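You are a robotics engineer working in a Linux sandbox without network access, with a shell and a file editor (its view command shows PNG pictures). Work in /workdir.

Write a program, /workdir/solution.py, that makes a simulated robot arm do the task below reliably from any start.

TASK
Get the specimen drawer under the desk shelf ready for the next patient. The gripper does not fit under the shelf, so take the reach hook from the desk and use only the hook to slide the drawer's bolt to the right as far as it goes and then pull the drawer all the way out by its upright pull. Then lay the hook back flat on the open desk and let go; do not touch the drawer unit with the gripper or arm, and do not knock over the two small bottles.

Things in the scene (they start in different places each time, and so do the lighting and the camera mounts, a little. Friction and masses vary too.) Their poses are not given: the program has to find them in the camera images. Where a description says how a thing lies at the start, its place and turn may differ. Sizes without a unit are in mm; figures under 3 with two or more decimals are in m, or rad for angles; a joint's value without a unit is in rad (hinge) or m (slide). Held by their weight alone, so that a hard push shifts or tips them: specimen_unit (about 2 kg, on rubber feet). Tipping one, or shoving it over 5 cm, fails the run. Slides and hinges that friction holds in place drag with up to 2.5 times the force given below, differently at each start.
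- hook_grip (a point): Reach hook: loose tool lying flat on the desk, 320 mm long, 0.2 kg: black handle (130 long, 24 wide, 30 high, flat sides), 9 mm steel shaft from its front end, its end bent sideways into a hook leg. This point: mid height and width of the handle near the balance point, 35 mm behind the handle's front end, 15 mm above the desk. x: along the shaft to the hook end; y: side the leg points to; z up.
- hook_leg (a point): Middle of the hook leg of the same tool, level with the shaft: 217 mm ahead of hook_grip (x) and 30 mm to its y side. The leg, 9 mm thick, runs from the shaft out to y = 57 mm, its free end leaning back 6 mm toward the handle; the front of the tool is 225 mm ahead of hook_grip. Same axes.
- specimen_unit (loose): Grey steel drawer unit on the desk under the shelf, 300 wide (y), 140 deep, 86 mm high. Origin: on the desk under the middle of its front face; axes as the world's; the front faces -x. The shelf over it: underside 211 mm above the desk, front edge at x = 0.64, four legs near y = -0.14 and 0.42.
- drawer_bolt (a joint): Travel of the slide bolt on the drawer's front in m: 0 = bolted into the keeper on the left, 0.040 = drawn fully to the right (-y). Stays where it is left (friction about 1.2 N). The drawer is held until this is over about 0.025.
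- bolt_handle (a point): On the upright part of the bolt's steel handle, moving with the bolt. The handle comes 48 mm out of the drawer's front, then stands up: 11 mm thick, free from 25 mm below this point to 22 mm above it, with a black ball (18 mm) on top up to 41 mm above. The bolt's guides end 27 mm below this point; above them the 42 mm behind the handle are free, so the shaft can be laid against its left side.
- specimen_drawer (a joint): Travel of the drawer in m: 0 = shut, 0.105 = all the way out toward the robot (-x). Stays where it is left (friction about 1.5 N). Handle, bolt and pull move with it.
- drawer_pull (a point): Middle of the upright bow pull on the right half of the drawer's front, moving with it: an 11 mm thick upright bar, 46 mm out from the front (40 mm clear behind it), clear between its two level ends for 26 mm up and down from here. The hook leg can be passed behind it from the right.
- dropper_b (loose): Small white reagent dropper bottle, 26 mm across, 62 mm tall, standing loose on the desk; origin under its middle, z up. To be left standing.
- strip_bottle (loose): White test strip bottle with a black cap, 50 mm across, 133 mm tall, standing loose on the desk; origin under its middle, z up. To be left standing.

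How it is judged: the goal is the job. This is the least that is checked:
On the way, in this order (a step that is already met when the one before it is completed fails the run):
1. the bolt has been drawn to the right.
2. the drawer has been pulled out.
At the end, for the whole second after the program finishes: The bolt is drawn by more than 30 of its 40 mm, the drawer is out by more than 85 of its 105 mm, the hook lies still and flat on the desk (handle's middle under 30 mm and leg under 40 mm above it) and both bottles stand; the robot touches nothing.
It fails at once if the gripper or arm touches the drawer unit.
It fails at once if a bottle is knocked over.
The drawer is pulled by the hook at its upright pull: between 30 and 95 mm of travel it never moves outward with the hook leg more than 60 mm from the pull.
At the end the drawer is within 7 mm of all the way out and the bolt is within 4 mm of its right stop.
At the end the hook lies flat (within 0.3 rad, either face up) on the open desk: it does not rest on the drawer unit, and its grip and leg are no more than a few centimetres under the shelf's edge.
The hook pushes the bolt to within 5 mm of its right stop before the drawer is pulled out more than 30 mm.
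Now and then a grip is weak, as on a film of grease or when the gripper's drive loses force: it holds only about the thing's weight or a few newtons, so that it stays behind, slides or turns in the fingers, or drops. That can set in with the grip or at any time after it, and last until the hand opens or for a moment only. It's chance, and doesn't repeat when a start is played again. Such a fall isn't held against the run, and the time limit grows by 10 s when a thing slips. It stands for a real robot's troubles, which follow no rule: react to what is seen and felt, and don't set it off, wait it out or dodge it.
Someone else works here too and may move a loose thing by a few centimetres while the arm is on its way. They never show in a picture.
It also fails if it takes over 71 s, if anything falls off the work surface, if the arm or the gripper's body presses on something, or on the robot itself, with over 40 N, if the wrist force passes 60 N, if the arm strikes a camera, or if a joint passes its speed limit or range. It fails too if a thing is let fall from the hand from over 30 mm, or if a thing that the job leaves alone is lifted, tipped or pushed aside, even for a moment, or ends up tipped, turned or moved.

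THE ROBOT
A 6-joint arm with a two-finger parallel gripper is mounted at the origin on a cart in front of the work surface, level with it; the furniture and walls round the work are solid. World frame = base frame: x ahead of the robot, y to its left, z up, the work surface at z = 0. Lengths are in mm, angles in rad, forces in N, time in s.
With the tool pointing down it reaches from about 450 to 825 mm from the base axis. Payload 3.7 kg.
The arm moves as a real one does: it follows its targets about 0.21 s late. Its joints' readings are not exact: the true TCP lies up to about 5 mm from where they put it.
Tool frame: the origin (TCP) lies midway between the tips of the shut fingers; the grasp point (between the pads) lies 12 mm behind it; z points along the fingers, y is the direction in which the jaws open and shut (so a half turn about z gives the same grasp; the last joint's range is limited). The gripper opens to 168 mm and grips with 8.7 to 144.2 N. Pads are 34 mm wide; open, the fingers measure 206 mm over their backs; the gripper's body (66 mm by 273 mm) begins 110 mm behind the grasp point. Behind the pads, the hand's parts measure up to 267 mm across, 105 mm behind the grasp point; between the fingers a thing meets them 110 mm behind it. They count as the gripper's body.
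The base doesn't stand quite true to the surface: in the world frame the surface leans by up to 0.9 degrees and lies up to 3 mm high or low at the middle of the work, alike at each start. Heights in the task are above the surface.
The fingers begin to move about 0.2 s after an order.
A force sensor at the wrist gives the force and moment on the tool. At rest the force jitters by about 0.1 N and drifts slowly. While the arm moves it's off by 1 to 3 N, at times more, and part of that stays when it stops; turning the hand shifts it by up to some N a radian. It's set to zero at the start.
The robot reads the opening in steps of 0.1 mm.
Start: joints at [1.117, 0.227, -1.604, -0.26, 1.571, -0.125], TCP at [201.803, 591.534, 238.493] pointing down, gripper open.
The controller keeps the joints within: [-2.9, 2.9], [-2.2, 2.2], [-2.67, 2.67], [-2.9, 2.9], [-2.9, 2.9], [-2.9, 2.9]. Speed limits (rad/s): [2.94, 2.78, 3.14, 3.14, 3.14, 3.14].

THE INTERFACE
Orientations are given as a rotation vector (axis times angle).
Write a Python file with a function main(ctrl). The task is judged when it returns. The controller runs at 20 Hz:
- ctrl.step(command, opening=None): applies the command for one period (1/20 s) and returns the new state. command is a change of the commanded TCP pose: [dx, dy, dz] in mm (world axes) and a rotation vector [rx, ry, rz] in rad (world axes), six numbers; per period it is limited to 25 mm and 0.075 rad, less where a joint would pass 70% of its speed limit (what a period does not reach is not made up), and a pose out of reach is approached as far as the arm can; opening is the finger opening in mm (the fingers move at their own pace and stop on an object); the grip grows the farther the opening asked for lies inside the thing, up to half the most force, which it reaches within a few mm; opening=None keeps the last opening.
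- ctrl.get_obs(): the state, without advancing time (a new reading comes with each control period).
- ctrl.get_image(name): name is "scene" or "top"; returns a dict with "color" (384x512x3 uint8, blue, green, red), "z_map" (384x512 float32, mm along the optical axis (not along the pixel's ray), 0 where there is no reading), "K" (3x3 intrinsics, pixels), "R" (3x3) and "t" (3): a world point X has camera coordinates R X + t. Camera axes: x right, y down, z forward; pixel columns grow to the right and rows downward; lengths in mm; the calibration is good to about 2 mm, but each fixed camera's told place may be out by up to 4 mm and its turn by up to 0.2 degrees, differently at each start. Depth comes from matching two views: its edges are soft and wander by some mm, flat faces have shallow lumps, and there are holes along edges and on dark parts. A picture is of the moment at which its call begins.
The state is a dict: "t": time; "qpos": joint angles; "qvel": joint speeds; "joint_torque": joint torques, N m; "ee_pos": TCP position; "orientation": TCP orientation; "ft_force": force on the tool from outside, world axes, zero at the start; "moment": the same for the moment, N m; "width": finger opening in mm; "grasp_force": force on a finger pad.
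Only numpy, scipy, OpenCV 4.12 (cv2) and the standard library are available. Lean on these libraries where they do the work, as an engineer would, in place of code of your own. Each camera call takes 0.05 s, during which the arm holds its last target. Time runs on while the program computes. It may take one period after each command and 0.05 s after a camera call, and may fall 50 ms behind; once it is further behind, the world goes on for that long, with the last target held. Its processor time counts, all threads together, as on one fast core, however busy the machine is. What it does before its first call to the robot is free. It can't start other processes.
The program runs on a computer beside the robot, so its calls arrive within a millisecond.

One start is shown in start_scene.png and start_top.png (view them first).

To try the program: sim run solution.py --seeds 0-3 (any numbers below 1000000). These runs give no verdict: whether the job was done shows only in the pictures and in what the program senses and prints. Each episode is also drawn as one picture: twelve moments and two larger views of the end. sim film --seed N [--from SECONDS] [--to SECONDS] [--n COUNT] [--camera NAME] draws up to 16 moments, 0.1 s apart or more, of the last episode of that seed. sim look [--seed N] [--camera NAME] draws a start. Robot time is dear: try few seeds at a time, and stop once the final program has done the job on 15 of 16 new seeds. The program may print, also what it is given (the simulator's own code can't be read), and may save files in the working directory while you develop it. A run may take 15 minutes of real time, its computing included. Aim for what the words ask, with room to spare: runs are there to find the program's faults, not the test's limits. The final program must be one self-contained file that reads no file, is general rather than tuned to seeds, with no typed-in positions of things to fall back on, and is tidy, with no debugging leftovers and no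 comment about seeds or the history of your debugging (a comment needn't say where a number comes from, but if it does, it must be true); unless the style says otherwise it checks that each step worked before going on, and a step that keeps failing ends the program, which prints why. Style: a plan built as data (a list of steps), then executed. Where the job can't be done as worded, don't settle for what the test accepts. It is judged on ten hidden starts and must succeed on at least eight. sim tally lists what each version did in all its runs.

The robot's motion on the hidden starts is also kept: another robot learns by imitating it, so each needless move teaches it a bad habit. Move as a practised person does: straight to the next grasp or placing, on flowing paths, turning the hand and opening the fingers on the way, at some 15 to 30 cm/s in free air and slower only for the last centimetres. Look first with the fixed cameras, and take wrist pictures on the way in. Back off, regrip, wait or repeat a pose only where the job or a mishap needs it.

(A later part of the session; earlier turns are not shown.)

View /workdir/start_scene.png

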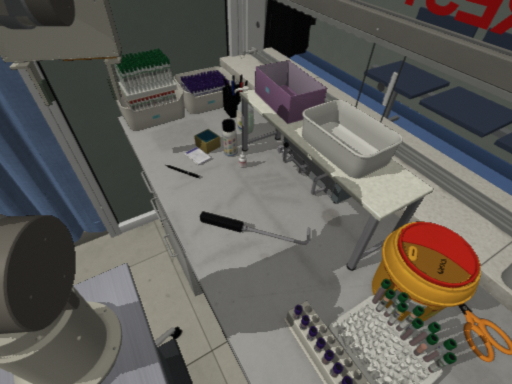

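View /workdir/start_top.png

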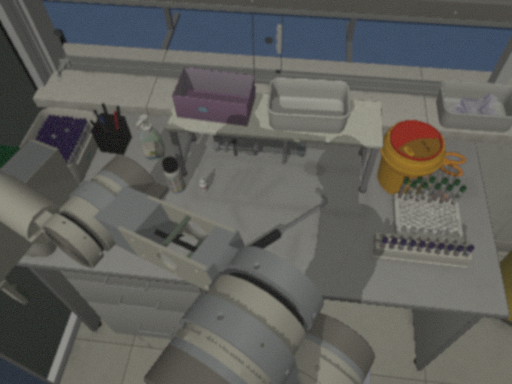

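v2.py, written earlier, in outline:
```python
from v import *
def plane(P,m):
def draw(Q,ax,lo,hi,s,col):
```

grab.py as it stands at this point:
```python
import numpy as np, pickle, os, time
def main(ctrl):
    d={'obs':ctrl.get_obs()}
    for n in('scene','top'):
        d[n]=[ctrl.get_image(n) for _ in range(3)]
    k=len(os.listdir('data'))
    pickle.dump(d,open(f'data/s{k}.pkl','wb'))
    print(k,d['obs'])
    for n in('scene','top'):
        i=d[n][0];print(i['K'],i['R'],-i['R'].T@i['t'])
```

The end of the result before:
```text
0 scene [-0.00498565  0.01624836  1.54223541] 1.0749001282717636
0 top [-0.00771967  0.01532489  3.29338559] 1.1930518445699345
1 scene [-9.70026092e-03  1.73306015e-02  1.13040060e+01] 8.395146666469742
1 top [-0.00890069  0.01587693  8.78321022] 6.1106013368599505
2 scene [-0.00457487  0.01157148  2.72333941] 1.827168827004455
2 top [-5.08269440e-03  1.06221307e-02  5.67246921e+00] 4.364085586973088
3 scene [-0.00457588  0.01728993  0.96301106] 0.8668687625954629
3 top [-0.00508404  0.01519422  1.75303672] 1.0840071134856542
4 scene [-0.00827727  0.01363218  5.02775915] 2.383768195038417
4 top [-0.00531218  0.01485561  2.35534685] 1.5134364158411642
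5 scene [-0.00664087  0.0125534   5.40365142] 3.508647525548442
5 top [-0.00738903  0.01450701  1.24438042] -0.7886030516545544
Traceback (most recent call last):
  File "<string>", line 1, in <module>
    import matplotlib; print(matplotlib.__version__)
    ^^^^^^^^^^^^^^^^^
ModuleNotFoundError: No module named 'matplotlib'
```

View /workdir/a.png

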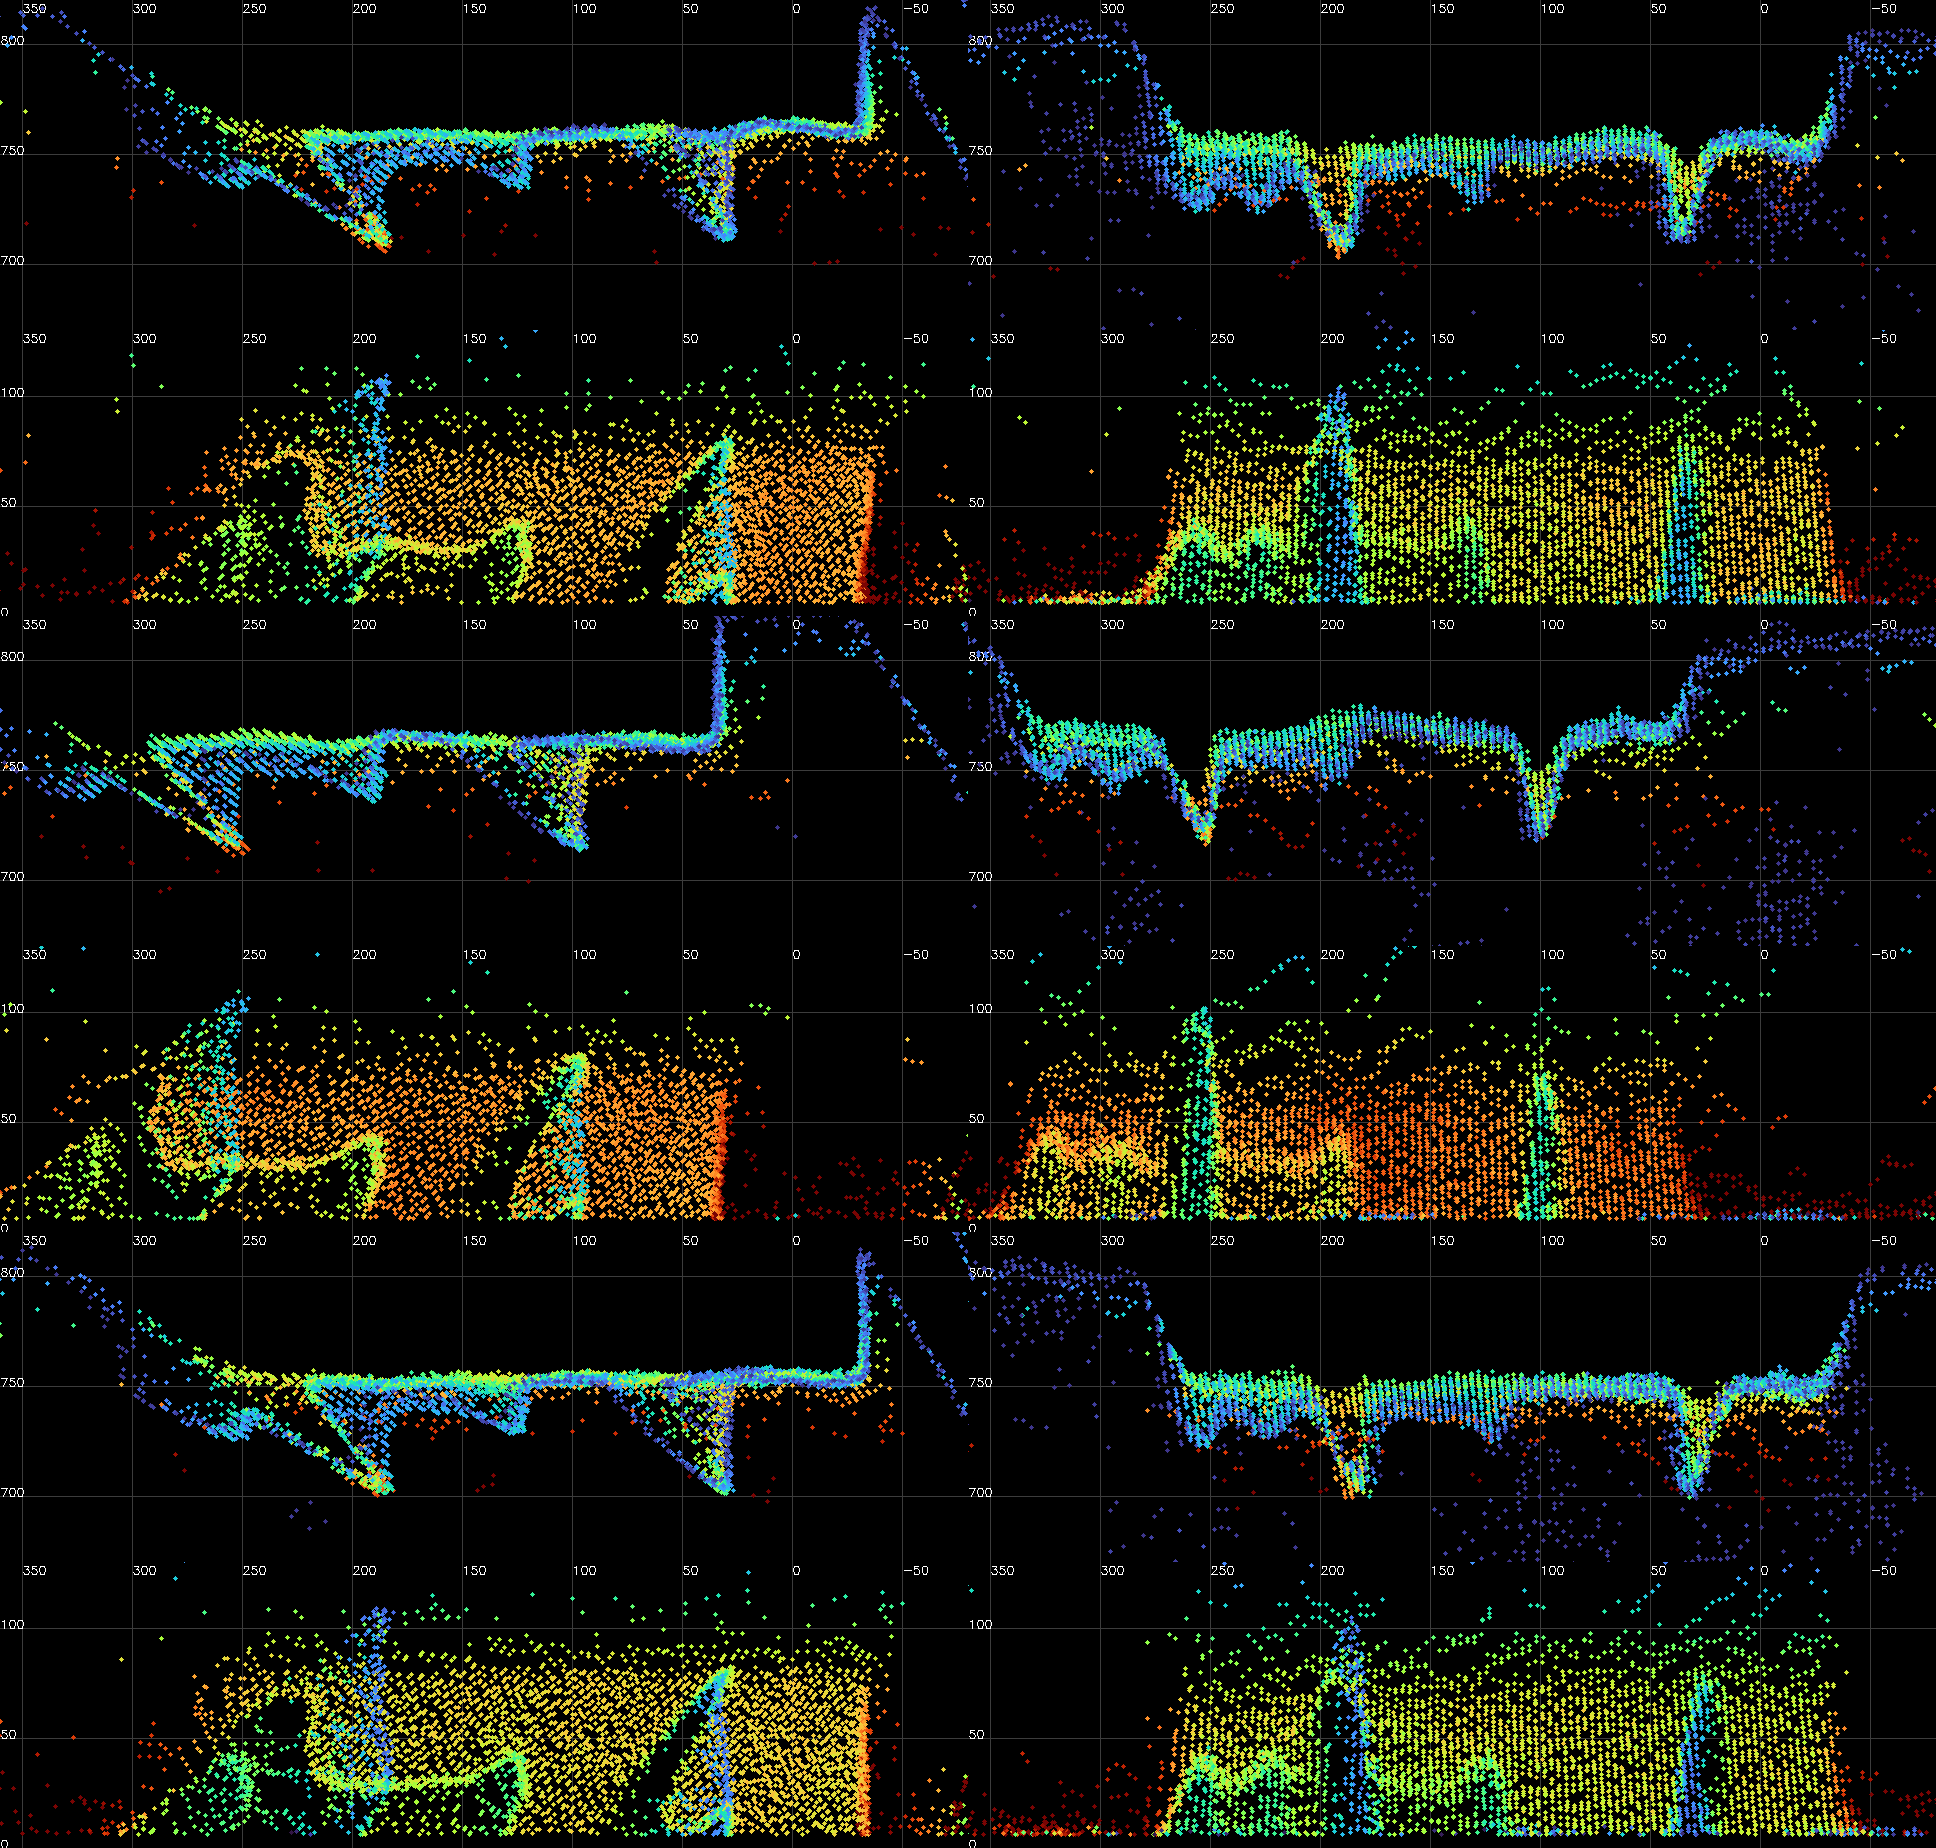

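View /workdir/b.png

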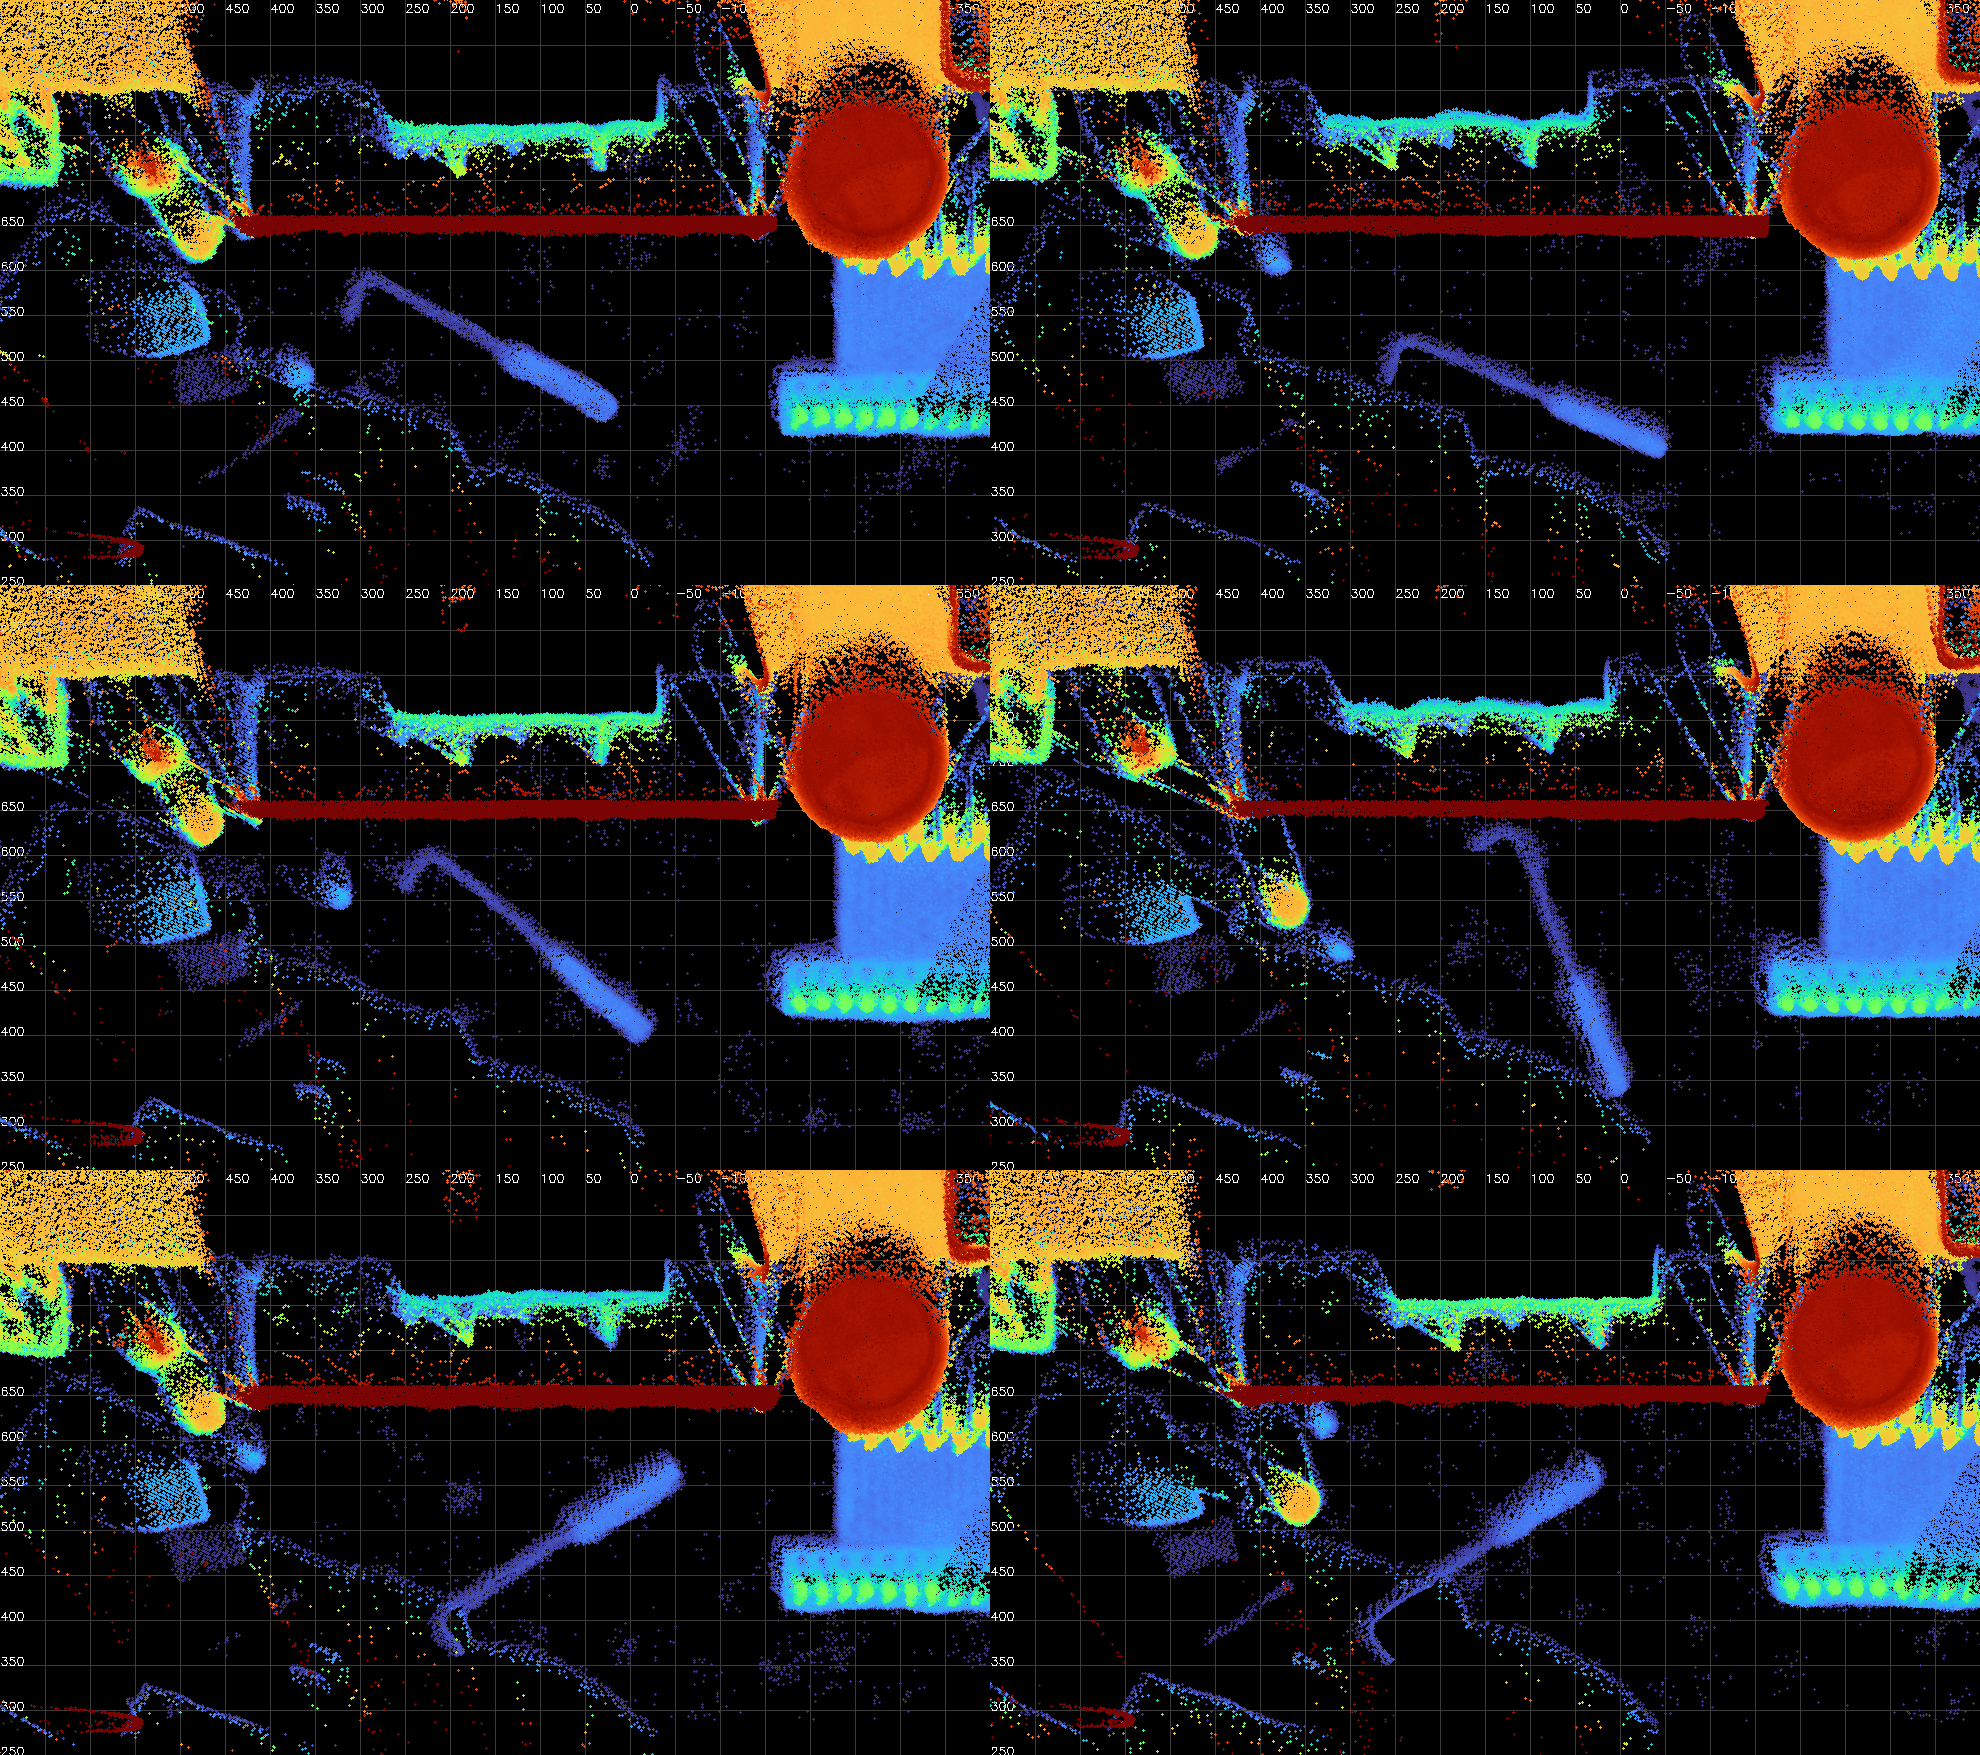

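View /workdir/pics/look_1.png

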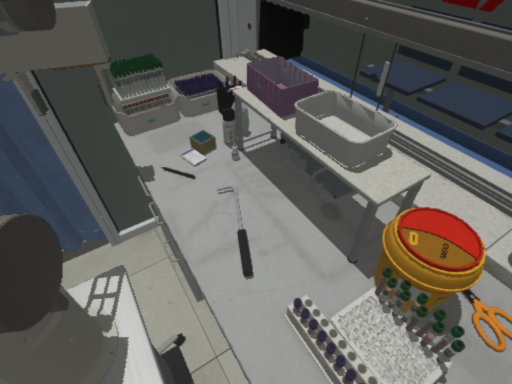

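```bash
cd /workdir; cat > probe.py <<'E'
import numpy as np, pickle
from scipy.spatial.transform import Rotation as Ro
def ori(yaw,pitch=0,roll=0): return Ro.from_euler('ZYX',[yaw,pitch,np.pi+roll])
def main(ctrl):
    o=ctrl.get_obs();p=o['ee_pos'].copy();r=Ro.from_rotvec(o['orientation']);L=[];I=[]
    def go(P,Rr,T,w=None,hold=8):
        nonlocal p,r
        p0,r0=p.copy(),r;dv=(Rr*r0.inv()).as_rotvec();n=int(T*20)
        for i in range(1,n+1+hold):
            s=min(i/n,1);s=s*s*(3-2*s)
            pn=p0+s*(np.array(P)-p0);rn=Ro.from_rotvec(dv*s)*r0
            o=ctrl.step(np.r_[pn-p,(rn*r.inv()).as_rotvec()],w);p,r=pn,rn
            L.append(dict(o,cp=p,cr=r.as_rotvec()))
        print(P,o['ee_pos'].round(1),o['qpos'].round(3),o['ft_force'].round(2),o['moment'].round(3),o['width'])
        I.append({n:ctrl.get_image(n) for n in('scene','top')}|{'obs':o})
    go([500,100,200],ori(.6),2.8,60)
    go([520,200,80],ori(0),1.5)
    go([500,20,80],ori(0,-.25,.1),1.5,0)
    go([480,0,60],ori(0),1.,60)
    go([400,0,60],ori(0),2)
    pickle.dump((L,I),open('probe.pkl','wb'))
E
sim run probe.py --seeds 0; sed -i "s/k=len(os.listdir('data'))/k=int(time.time_ns()%10**9)/; /print/d; /for n in('scene','top'):\$/{x;s/^/x/;/xx/{x;d};x}" grab.py; cat grab.py; sim run grab.py --seeds 6-19 | grep -c ran; cd data; i=6; for f in s??????*.pkl; do mv $f s$i.pkl; i=$((i+1)); done; ls; ls ../pics
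```

```text
seed 0: ran (12.6 s)
  peaks (forces smoothed over 0.04 s; joint_speed as a share of its limit): {'wrist_N': 1.11, 'joint_speed': 0.24}
  printed:
    [500, 100, 200] [499.8 100.9 200.5] [ 0.046 -0.076 -2.056 -0.41   1.571 -0.556] [ 0.65 -0.4  -0.08] [-0.011 -0.039 -0.015] 60.006
    [520, 200, 80] [520.4 199.8  81. ] [ 0.226  0.293 -2.088 -0.812  1.571  0.226] [ 0.84 -1.21 -0.  ] [-0.045 -0.043 -0.014] 60.006
    [500, 20, 80] [500.3  21.1  80.5] [-0.21   0.227 -2.55  -1.432  1.72  -0.206] [ 0.87 -0.74  0.26] [-0.306  0.628 -0.008] 0.438
    [480, 0, 60] [4.80e+02 1.00e-01 6.02e+01] [-0.163  0.166 -2.362 -0.959  1.572 -0.163] [ 1.   -1.03 -0.03] [-0.048 -0.039 -0.008] 60.006
    [400, 0, 60] [4.001e+02 1.000e-01 6.000e+01] [-0.196 -0.059 -2.608 -0.979  1.571 -0.196] [ 0.87 -0.89 -0.2 ] [-0.045 -0.045 -0.009] 60.006
seed 0 drawn, picture: /workdir/pics/film_7_0.png
1 run
import numpy as np, pickle, os, time
def main(ctrl):
    d={'obs':ctrl.get_obs()}
    for n in('scene','top'):
        d[n]=[ctrl.get_image(n) for _ in range(3)]
    k=int(time.time_ns()%10**9)
    pickle.dump(d,open(f'data/s{k}.pkl','wb'))
14
s0.pkl
s1.pkl
s10.pkl
s11.pkl
s12.pkl
s13.pkl
s14.pkl
s15.pkl
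s16.pkl
s17.pkl
s18.pkl
s19.pkl
s2.pkl
s3.pkl
s4.pkl
s5.pkl
s6.pkl
s7.pkl
s8.pkl
s9.pkl
film_7_0.png
look_1.png
```

```bash
cd /workdir; cat > v3.py <<'E'
from v2 import *
R=[]
for k in range(20):
    d=load(k);P,m=cloud(d['scene'][0]);c=plane(P,m);P[...,2]-=P[...,0]*c[0]+P[...,1]*c[1]+c[2];Q=P[m]
    q=Q[(Q[:,2]>6)&(Q[:,2]<180)];q=q[np.argsort(q[:,2])]
    R.append(draw(q,(1,0),(-200,250),(550,850),.65,cm(q[:,2]*1.5+20)))
cv2.imwrite('a.png',np.vstack([np.hstack(R[i:i+4]) for i in range(0,20,4)]))
L,I=pickle.load(open('probe.pkl','rb'))
cv2.imwrite('b.png',np.vstack([np.hstack([cv2.resize(I[j][n]['color'],None,fx=1.5,fy=1.5) for n in('scene','top')]) for j in(1,3,4)]))
from scipy.optimize import least_squares
q=np.array([l['qpos'] for l in L]);p=np.array([l['ee_pos'] for l in L])
for l in L[::4]: print(round(l['t'],2),(l['cp']-l['ee_pos']).round(1),l['ft_force'].round(2),l['moment'].round(2),l['width'],l['grasp_force'])
from scipy.spatial.transform import Rotation as Ro
Z=Ro.from_rotvec([l['orientation'] for l in L]).as_matrix()[:,:,2]
def f(x):
    a=q[:,1];b=a-q[:,2];c=b+q[:,3]
    r=x[0]*np.sin(a)+x[1]*np.sin(b)+x[2]*np.sin(c)+x[6];z=x[3]+x[0]*np.cos(a)+x[1]*np.cos(b)+x[2]*np.cos(c)
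    W=np.c_[r*np.cos(q[:,0])-x[4]*np.sin(q[:,0]),r*np.sin(q[:,0])+x[4]*np.cos(q[:,0]),z]
    return (W+x[5]*Z-p).ravel()
s=least_squares(f,[400,400,100,200,78,300,0]);print(s.x,abs(s.fun).max())
E
python3 v3.py
```

View /workdir/a.png

View /workdir/b.png

View /workdir/pics/film_7_0.png

```text
0.05 [ 0.3 -0.5 -0. ] [ 0.02 -0.03  0.03] [-0.  0. -0.] 168.046 0.0
0.25 [  6.  -10.1  -1.4] [-0.36  0.96  0.21] [0.09 0.05 0.  ] 164.688 0.0
0.45 [ 13.1 -21.5  -1.6] [-0.23  0.91  0.44] [0.08 0.06 0.  ] 135.78 0.0
0.65 [ 18.8 -31.7  -2.9] [-0.67  1.74  0.09] [ 0.08  0.04 -0.01] 104.536 0.0
0.85 [ 23.7 -40.3  -3.9] [-0.05 -0.46  0.12] [0.05 0.02 0.  ] 73.438 0.0
1.05 [ 27.3 -46.7  -4.6] [-0.15  0.65  0.36] [0.03 0.01 0.  ] 60.297999999999995 0.0
1.25 [ 29.6 -50.9  -5.2] [-0.33  0.41  0.07] [0.02 0.01 0.01] 60.006 0.0
1.45 [ 30.6 -52.9  -5.5] [ 0.09 -1.14 -0.12] [0. 0. 0.] 60.006 0.0
1.65 [ 30.4 -52.7  -5.6] [0.59 0.74 1.21] [-0.01 -0.03 -0.01] 60.006 0.0
1.85 [ 29.  -50.3  -5.4] [ 1.23 -0.55 -0.57] [-0.02 -0.03 -0.01] 60.006 0.0
2.05 [ 26.3 -45.6  -5.4] [ 2.03 -0.12  0.32] [-0.05 -0.04 -0.  ] 60.006 0.0
2.25 [ 23.3 -38.5  -3.9] [ 1.16 -0.68  0.61] [-0.06 -0.03 -0.01] 60.006 0.0
2.45 [ 18.3 -29.3  -3. ] [ 0.73  0.01 -0.41] [-0.08 -0.07 -0.  ] 60.006 0.0
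2.65 [ 11.7 -18.1  -1.9] [ 1.21 -1.06  0.07] [-0.1  -0.07 -0.  ] 60.006 0.0
2.85 [ 3.9 -6.  -0.5] [ 1.25 -1.53  0.15] [-0.1  -0.09 -0.01] 60.006 0.0
3.05 [ 0.7 -1.4 -0.2] [ 0.83 -0.57  0.02] [-0.04 -0.05 -0.01] 60.006 0.0
3.35 [ 0.1 -0.2 -0.7] [ 0.65 -0.42  0.03] [-0.02 -0.04 -0.  ] 60.006 0.0
3.55 [ 0.2  6.6 -8.9] [ 0.78 -1.14  0.37] [-0.09 -0.02 -0.01] 60.006 0.0
3.75 [  1.5  13.6 -17. ] [ 0.54 -0.73  0.1 ] [-0.06 -0.01  0.  ] 60.006 0.0
3.95 [  2.4  18.1 -22.5] [ 0.72 -0.25 -0.08] [-0.06 -0.03  0.  ] 60.006 0.0
4.15 [  2.9  19.9 -24.5] [ 1.14 -1.64 -0.29] [-0.03 -0.04  0.  ] 60.006 0.0
4.35 [  2.9  18.7 -22.9] [ 1.09 -1.28 -0.92] [-0.03 -0.05 -0.  ] 60.006 0.0
4.55 [  3.3  14.9 -17. ] [ 1.65  0.34 -1.3 ] [-0.02 -0.03 -0.  ] 60.006 0.0
4.75 [ 2.7  8.2 -8.1] [ 0.64 -1.32  0.04] [ 0.01 -0.08 -0.01] 60.006 0.0
4.95 [ 1.6  1.6 -0.2] [ 1.04 -0.46 -0.79] [ 0.   -0.05 -0.02] 60.006 0.0
5.15 [-0.2  0.2 -0.9] [ 0.56 -1.13 -0.19] [-0.04 -0.06 -0.02] 60.006 0.0
5.45 [-1.  -5.1 -0.7] [ 0.86 -1.04 -0.02] [-0.04 -0.05 -0.01] 60.006 0.0
5.65 [ -2.1 -18.9   0.3] [0.69 0.12 0.1 ] [ 0.06 -0.04 -0.01] 43.07 0.0
5.85 [ -3.6 -28.9  -0.2] [ 1.4  -0.68 -0.06] [-0.02  0.02 -0.01] 12.118 0.0
6.05 [ -4.6 -34.7  -0.3] [ 1.16 -0.5   0.35] [-0.08  0.15 -0.01] 0.438 0.0
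6.25 [ -4.8 -35.2  -0.4] [ 0.07 -1.38  0.52] [-0.17  0.3  -0.01] 0.438 0.0
6.45 [ -4.2 -30.5  -0.3] [ 0.8  -0.89 -0.41] [-0.27  0.44 -0.01] 0.438 0.0
6.65 [ -3.2 -20.5  -1. ] [ 1.48 -1.83  0.15] [-0.35  0.56 -0.02] 0.438 0.0
6.85 [-1.1 -6.1 -0.6] [ 1.3  -2.1   0.82] [-0.42  0.63 -0.04] 0.438 0.0
7.05 [-0.4 -1.2 -0.3] [ 0.88 -1.33  0.33] [-0.35  0.64 -0.01] 0.438 0.0
7.35 [-0.4 -0.9 -0.5] [ 1.1  -0.81  0.42] [-0.32  0.63 -0.01] 0.438 0.0
7.55 [-1.3 -3.2 -1.1] [ 0.82 -0.61 -0.25] [-0.3   0.67 -0.01] 3.796 0.0
7.75 [-4.2 -4.8 -3.7] [ 0.35 -0.72  0.66] [-0.26  0.51 -0.01] 32.70399999999999 0.0
7.95 [-5.6 -5.7 -5.1] [ 0.64 -0.71  0.59] [-0.2   0.34 -0.  ] 58.4 0.0
8.15 [-4.8 -4.7 -4.3] [ 0.44 -1.36  0.01] [-0.13  0.15 -0.02] 60.006 0.0
8.35 [-2.  -1.9 -1.8] [ 0.78 -1.54  0.25] [-0.09 -0.01 -0.  ] 60.006 0.0
8.55 [-0.5 -0.4 -0.7] [ 1.11 -0.99 -0.14] [-0.06 -0.04 -0.02] 60.006 0.0
8.85 [-0.1 -0.1 -0.1] [ 0.98 -0.88 -0.1 ] [-0.05 -0.05 -0.01] 60.006 0.0
9.05 [-3.4 -0.1 -0.1] [ 1.28 -1.17  0.27] [-0.06 -0.11 -0.  ] 60.006 0.0
9.25 [-6.2 -0.7  0.3] [ 1.15 -0.89  0.07] [-0.03 -0.07 -0.02] 60.006 0.0
9.45 [-9.1 -0.4 -0.1] [ 1.2  -0.93  0.31] [-0.06 -0.07 -0.01] 60.006 0.0
9.65 [-11.   -0.2  -0.2] [ 1.57 -1.54  0.16] [-0.05 -0.07 -0.01] 60.006 0.0
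9.85 [-11.9  -0.1  -0.2] [ 1.02 -0.95  0.36] [-0.05 -0.05 -0.02] 60.006 0.0
10.05 [-11.8  -0.1  -0.3] [ 0.88 -0.3  -0.25] [-0.04 -0.05 -0.02] 60.006 0.0
10.25 [-10.8  -0.1  -0.3] [ 0.18 -0.74  0.04] [-0.04 -0.04 -0.  ] 60.006 0.0
10.45 [-8.8 -0.1 -0.3] [ 0.73 -0.53 -0.36] [-0.05 -0.04 -0.02] 60.006 0.0
10.65 [-6.2 -0.1 -0.5] [ 1.14 -1.32  0.36] [-0.05 -0.03 -0.02] 60.006 0.0
10.85 [-2.2 -0.  -0.4] [ 0.59 -1.19 -0.18] [-0.05 -0.03 -0.01] 60.006 0.0
11.05 [-0.5 -0.1 -0.2] [ 1.22 -0.88 -0.1 ] [-0.05 -0.05 -0.01] 60.006 0.0
[ 3.34600000e+02  3.25740000e+02  2.30160000e+02  3.09580000e+02
  7.80000000e+01  3.13390000e+02 -1.65773889e-12] 6.821210263296962e-13
```

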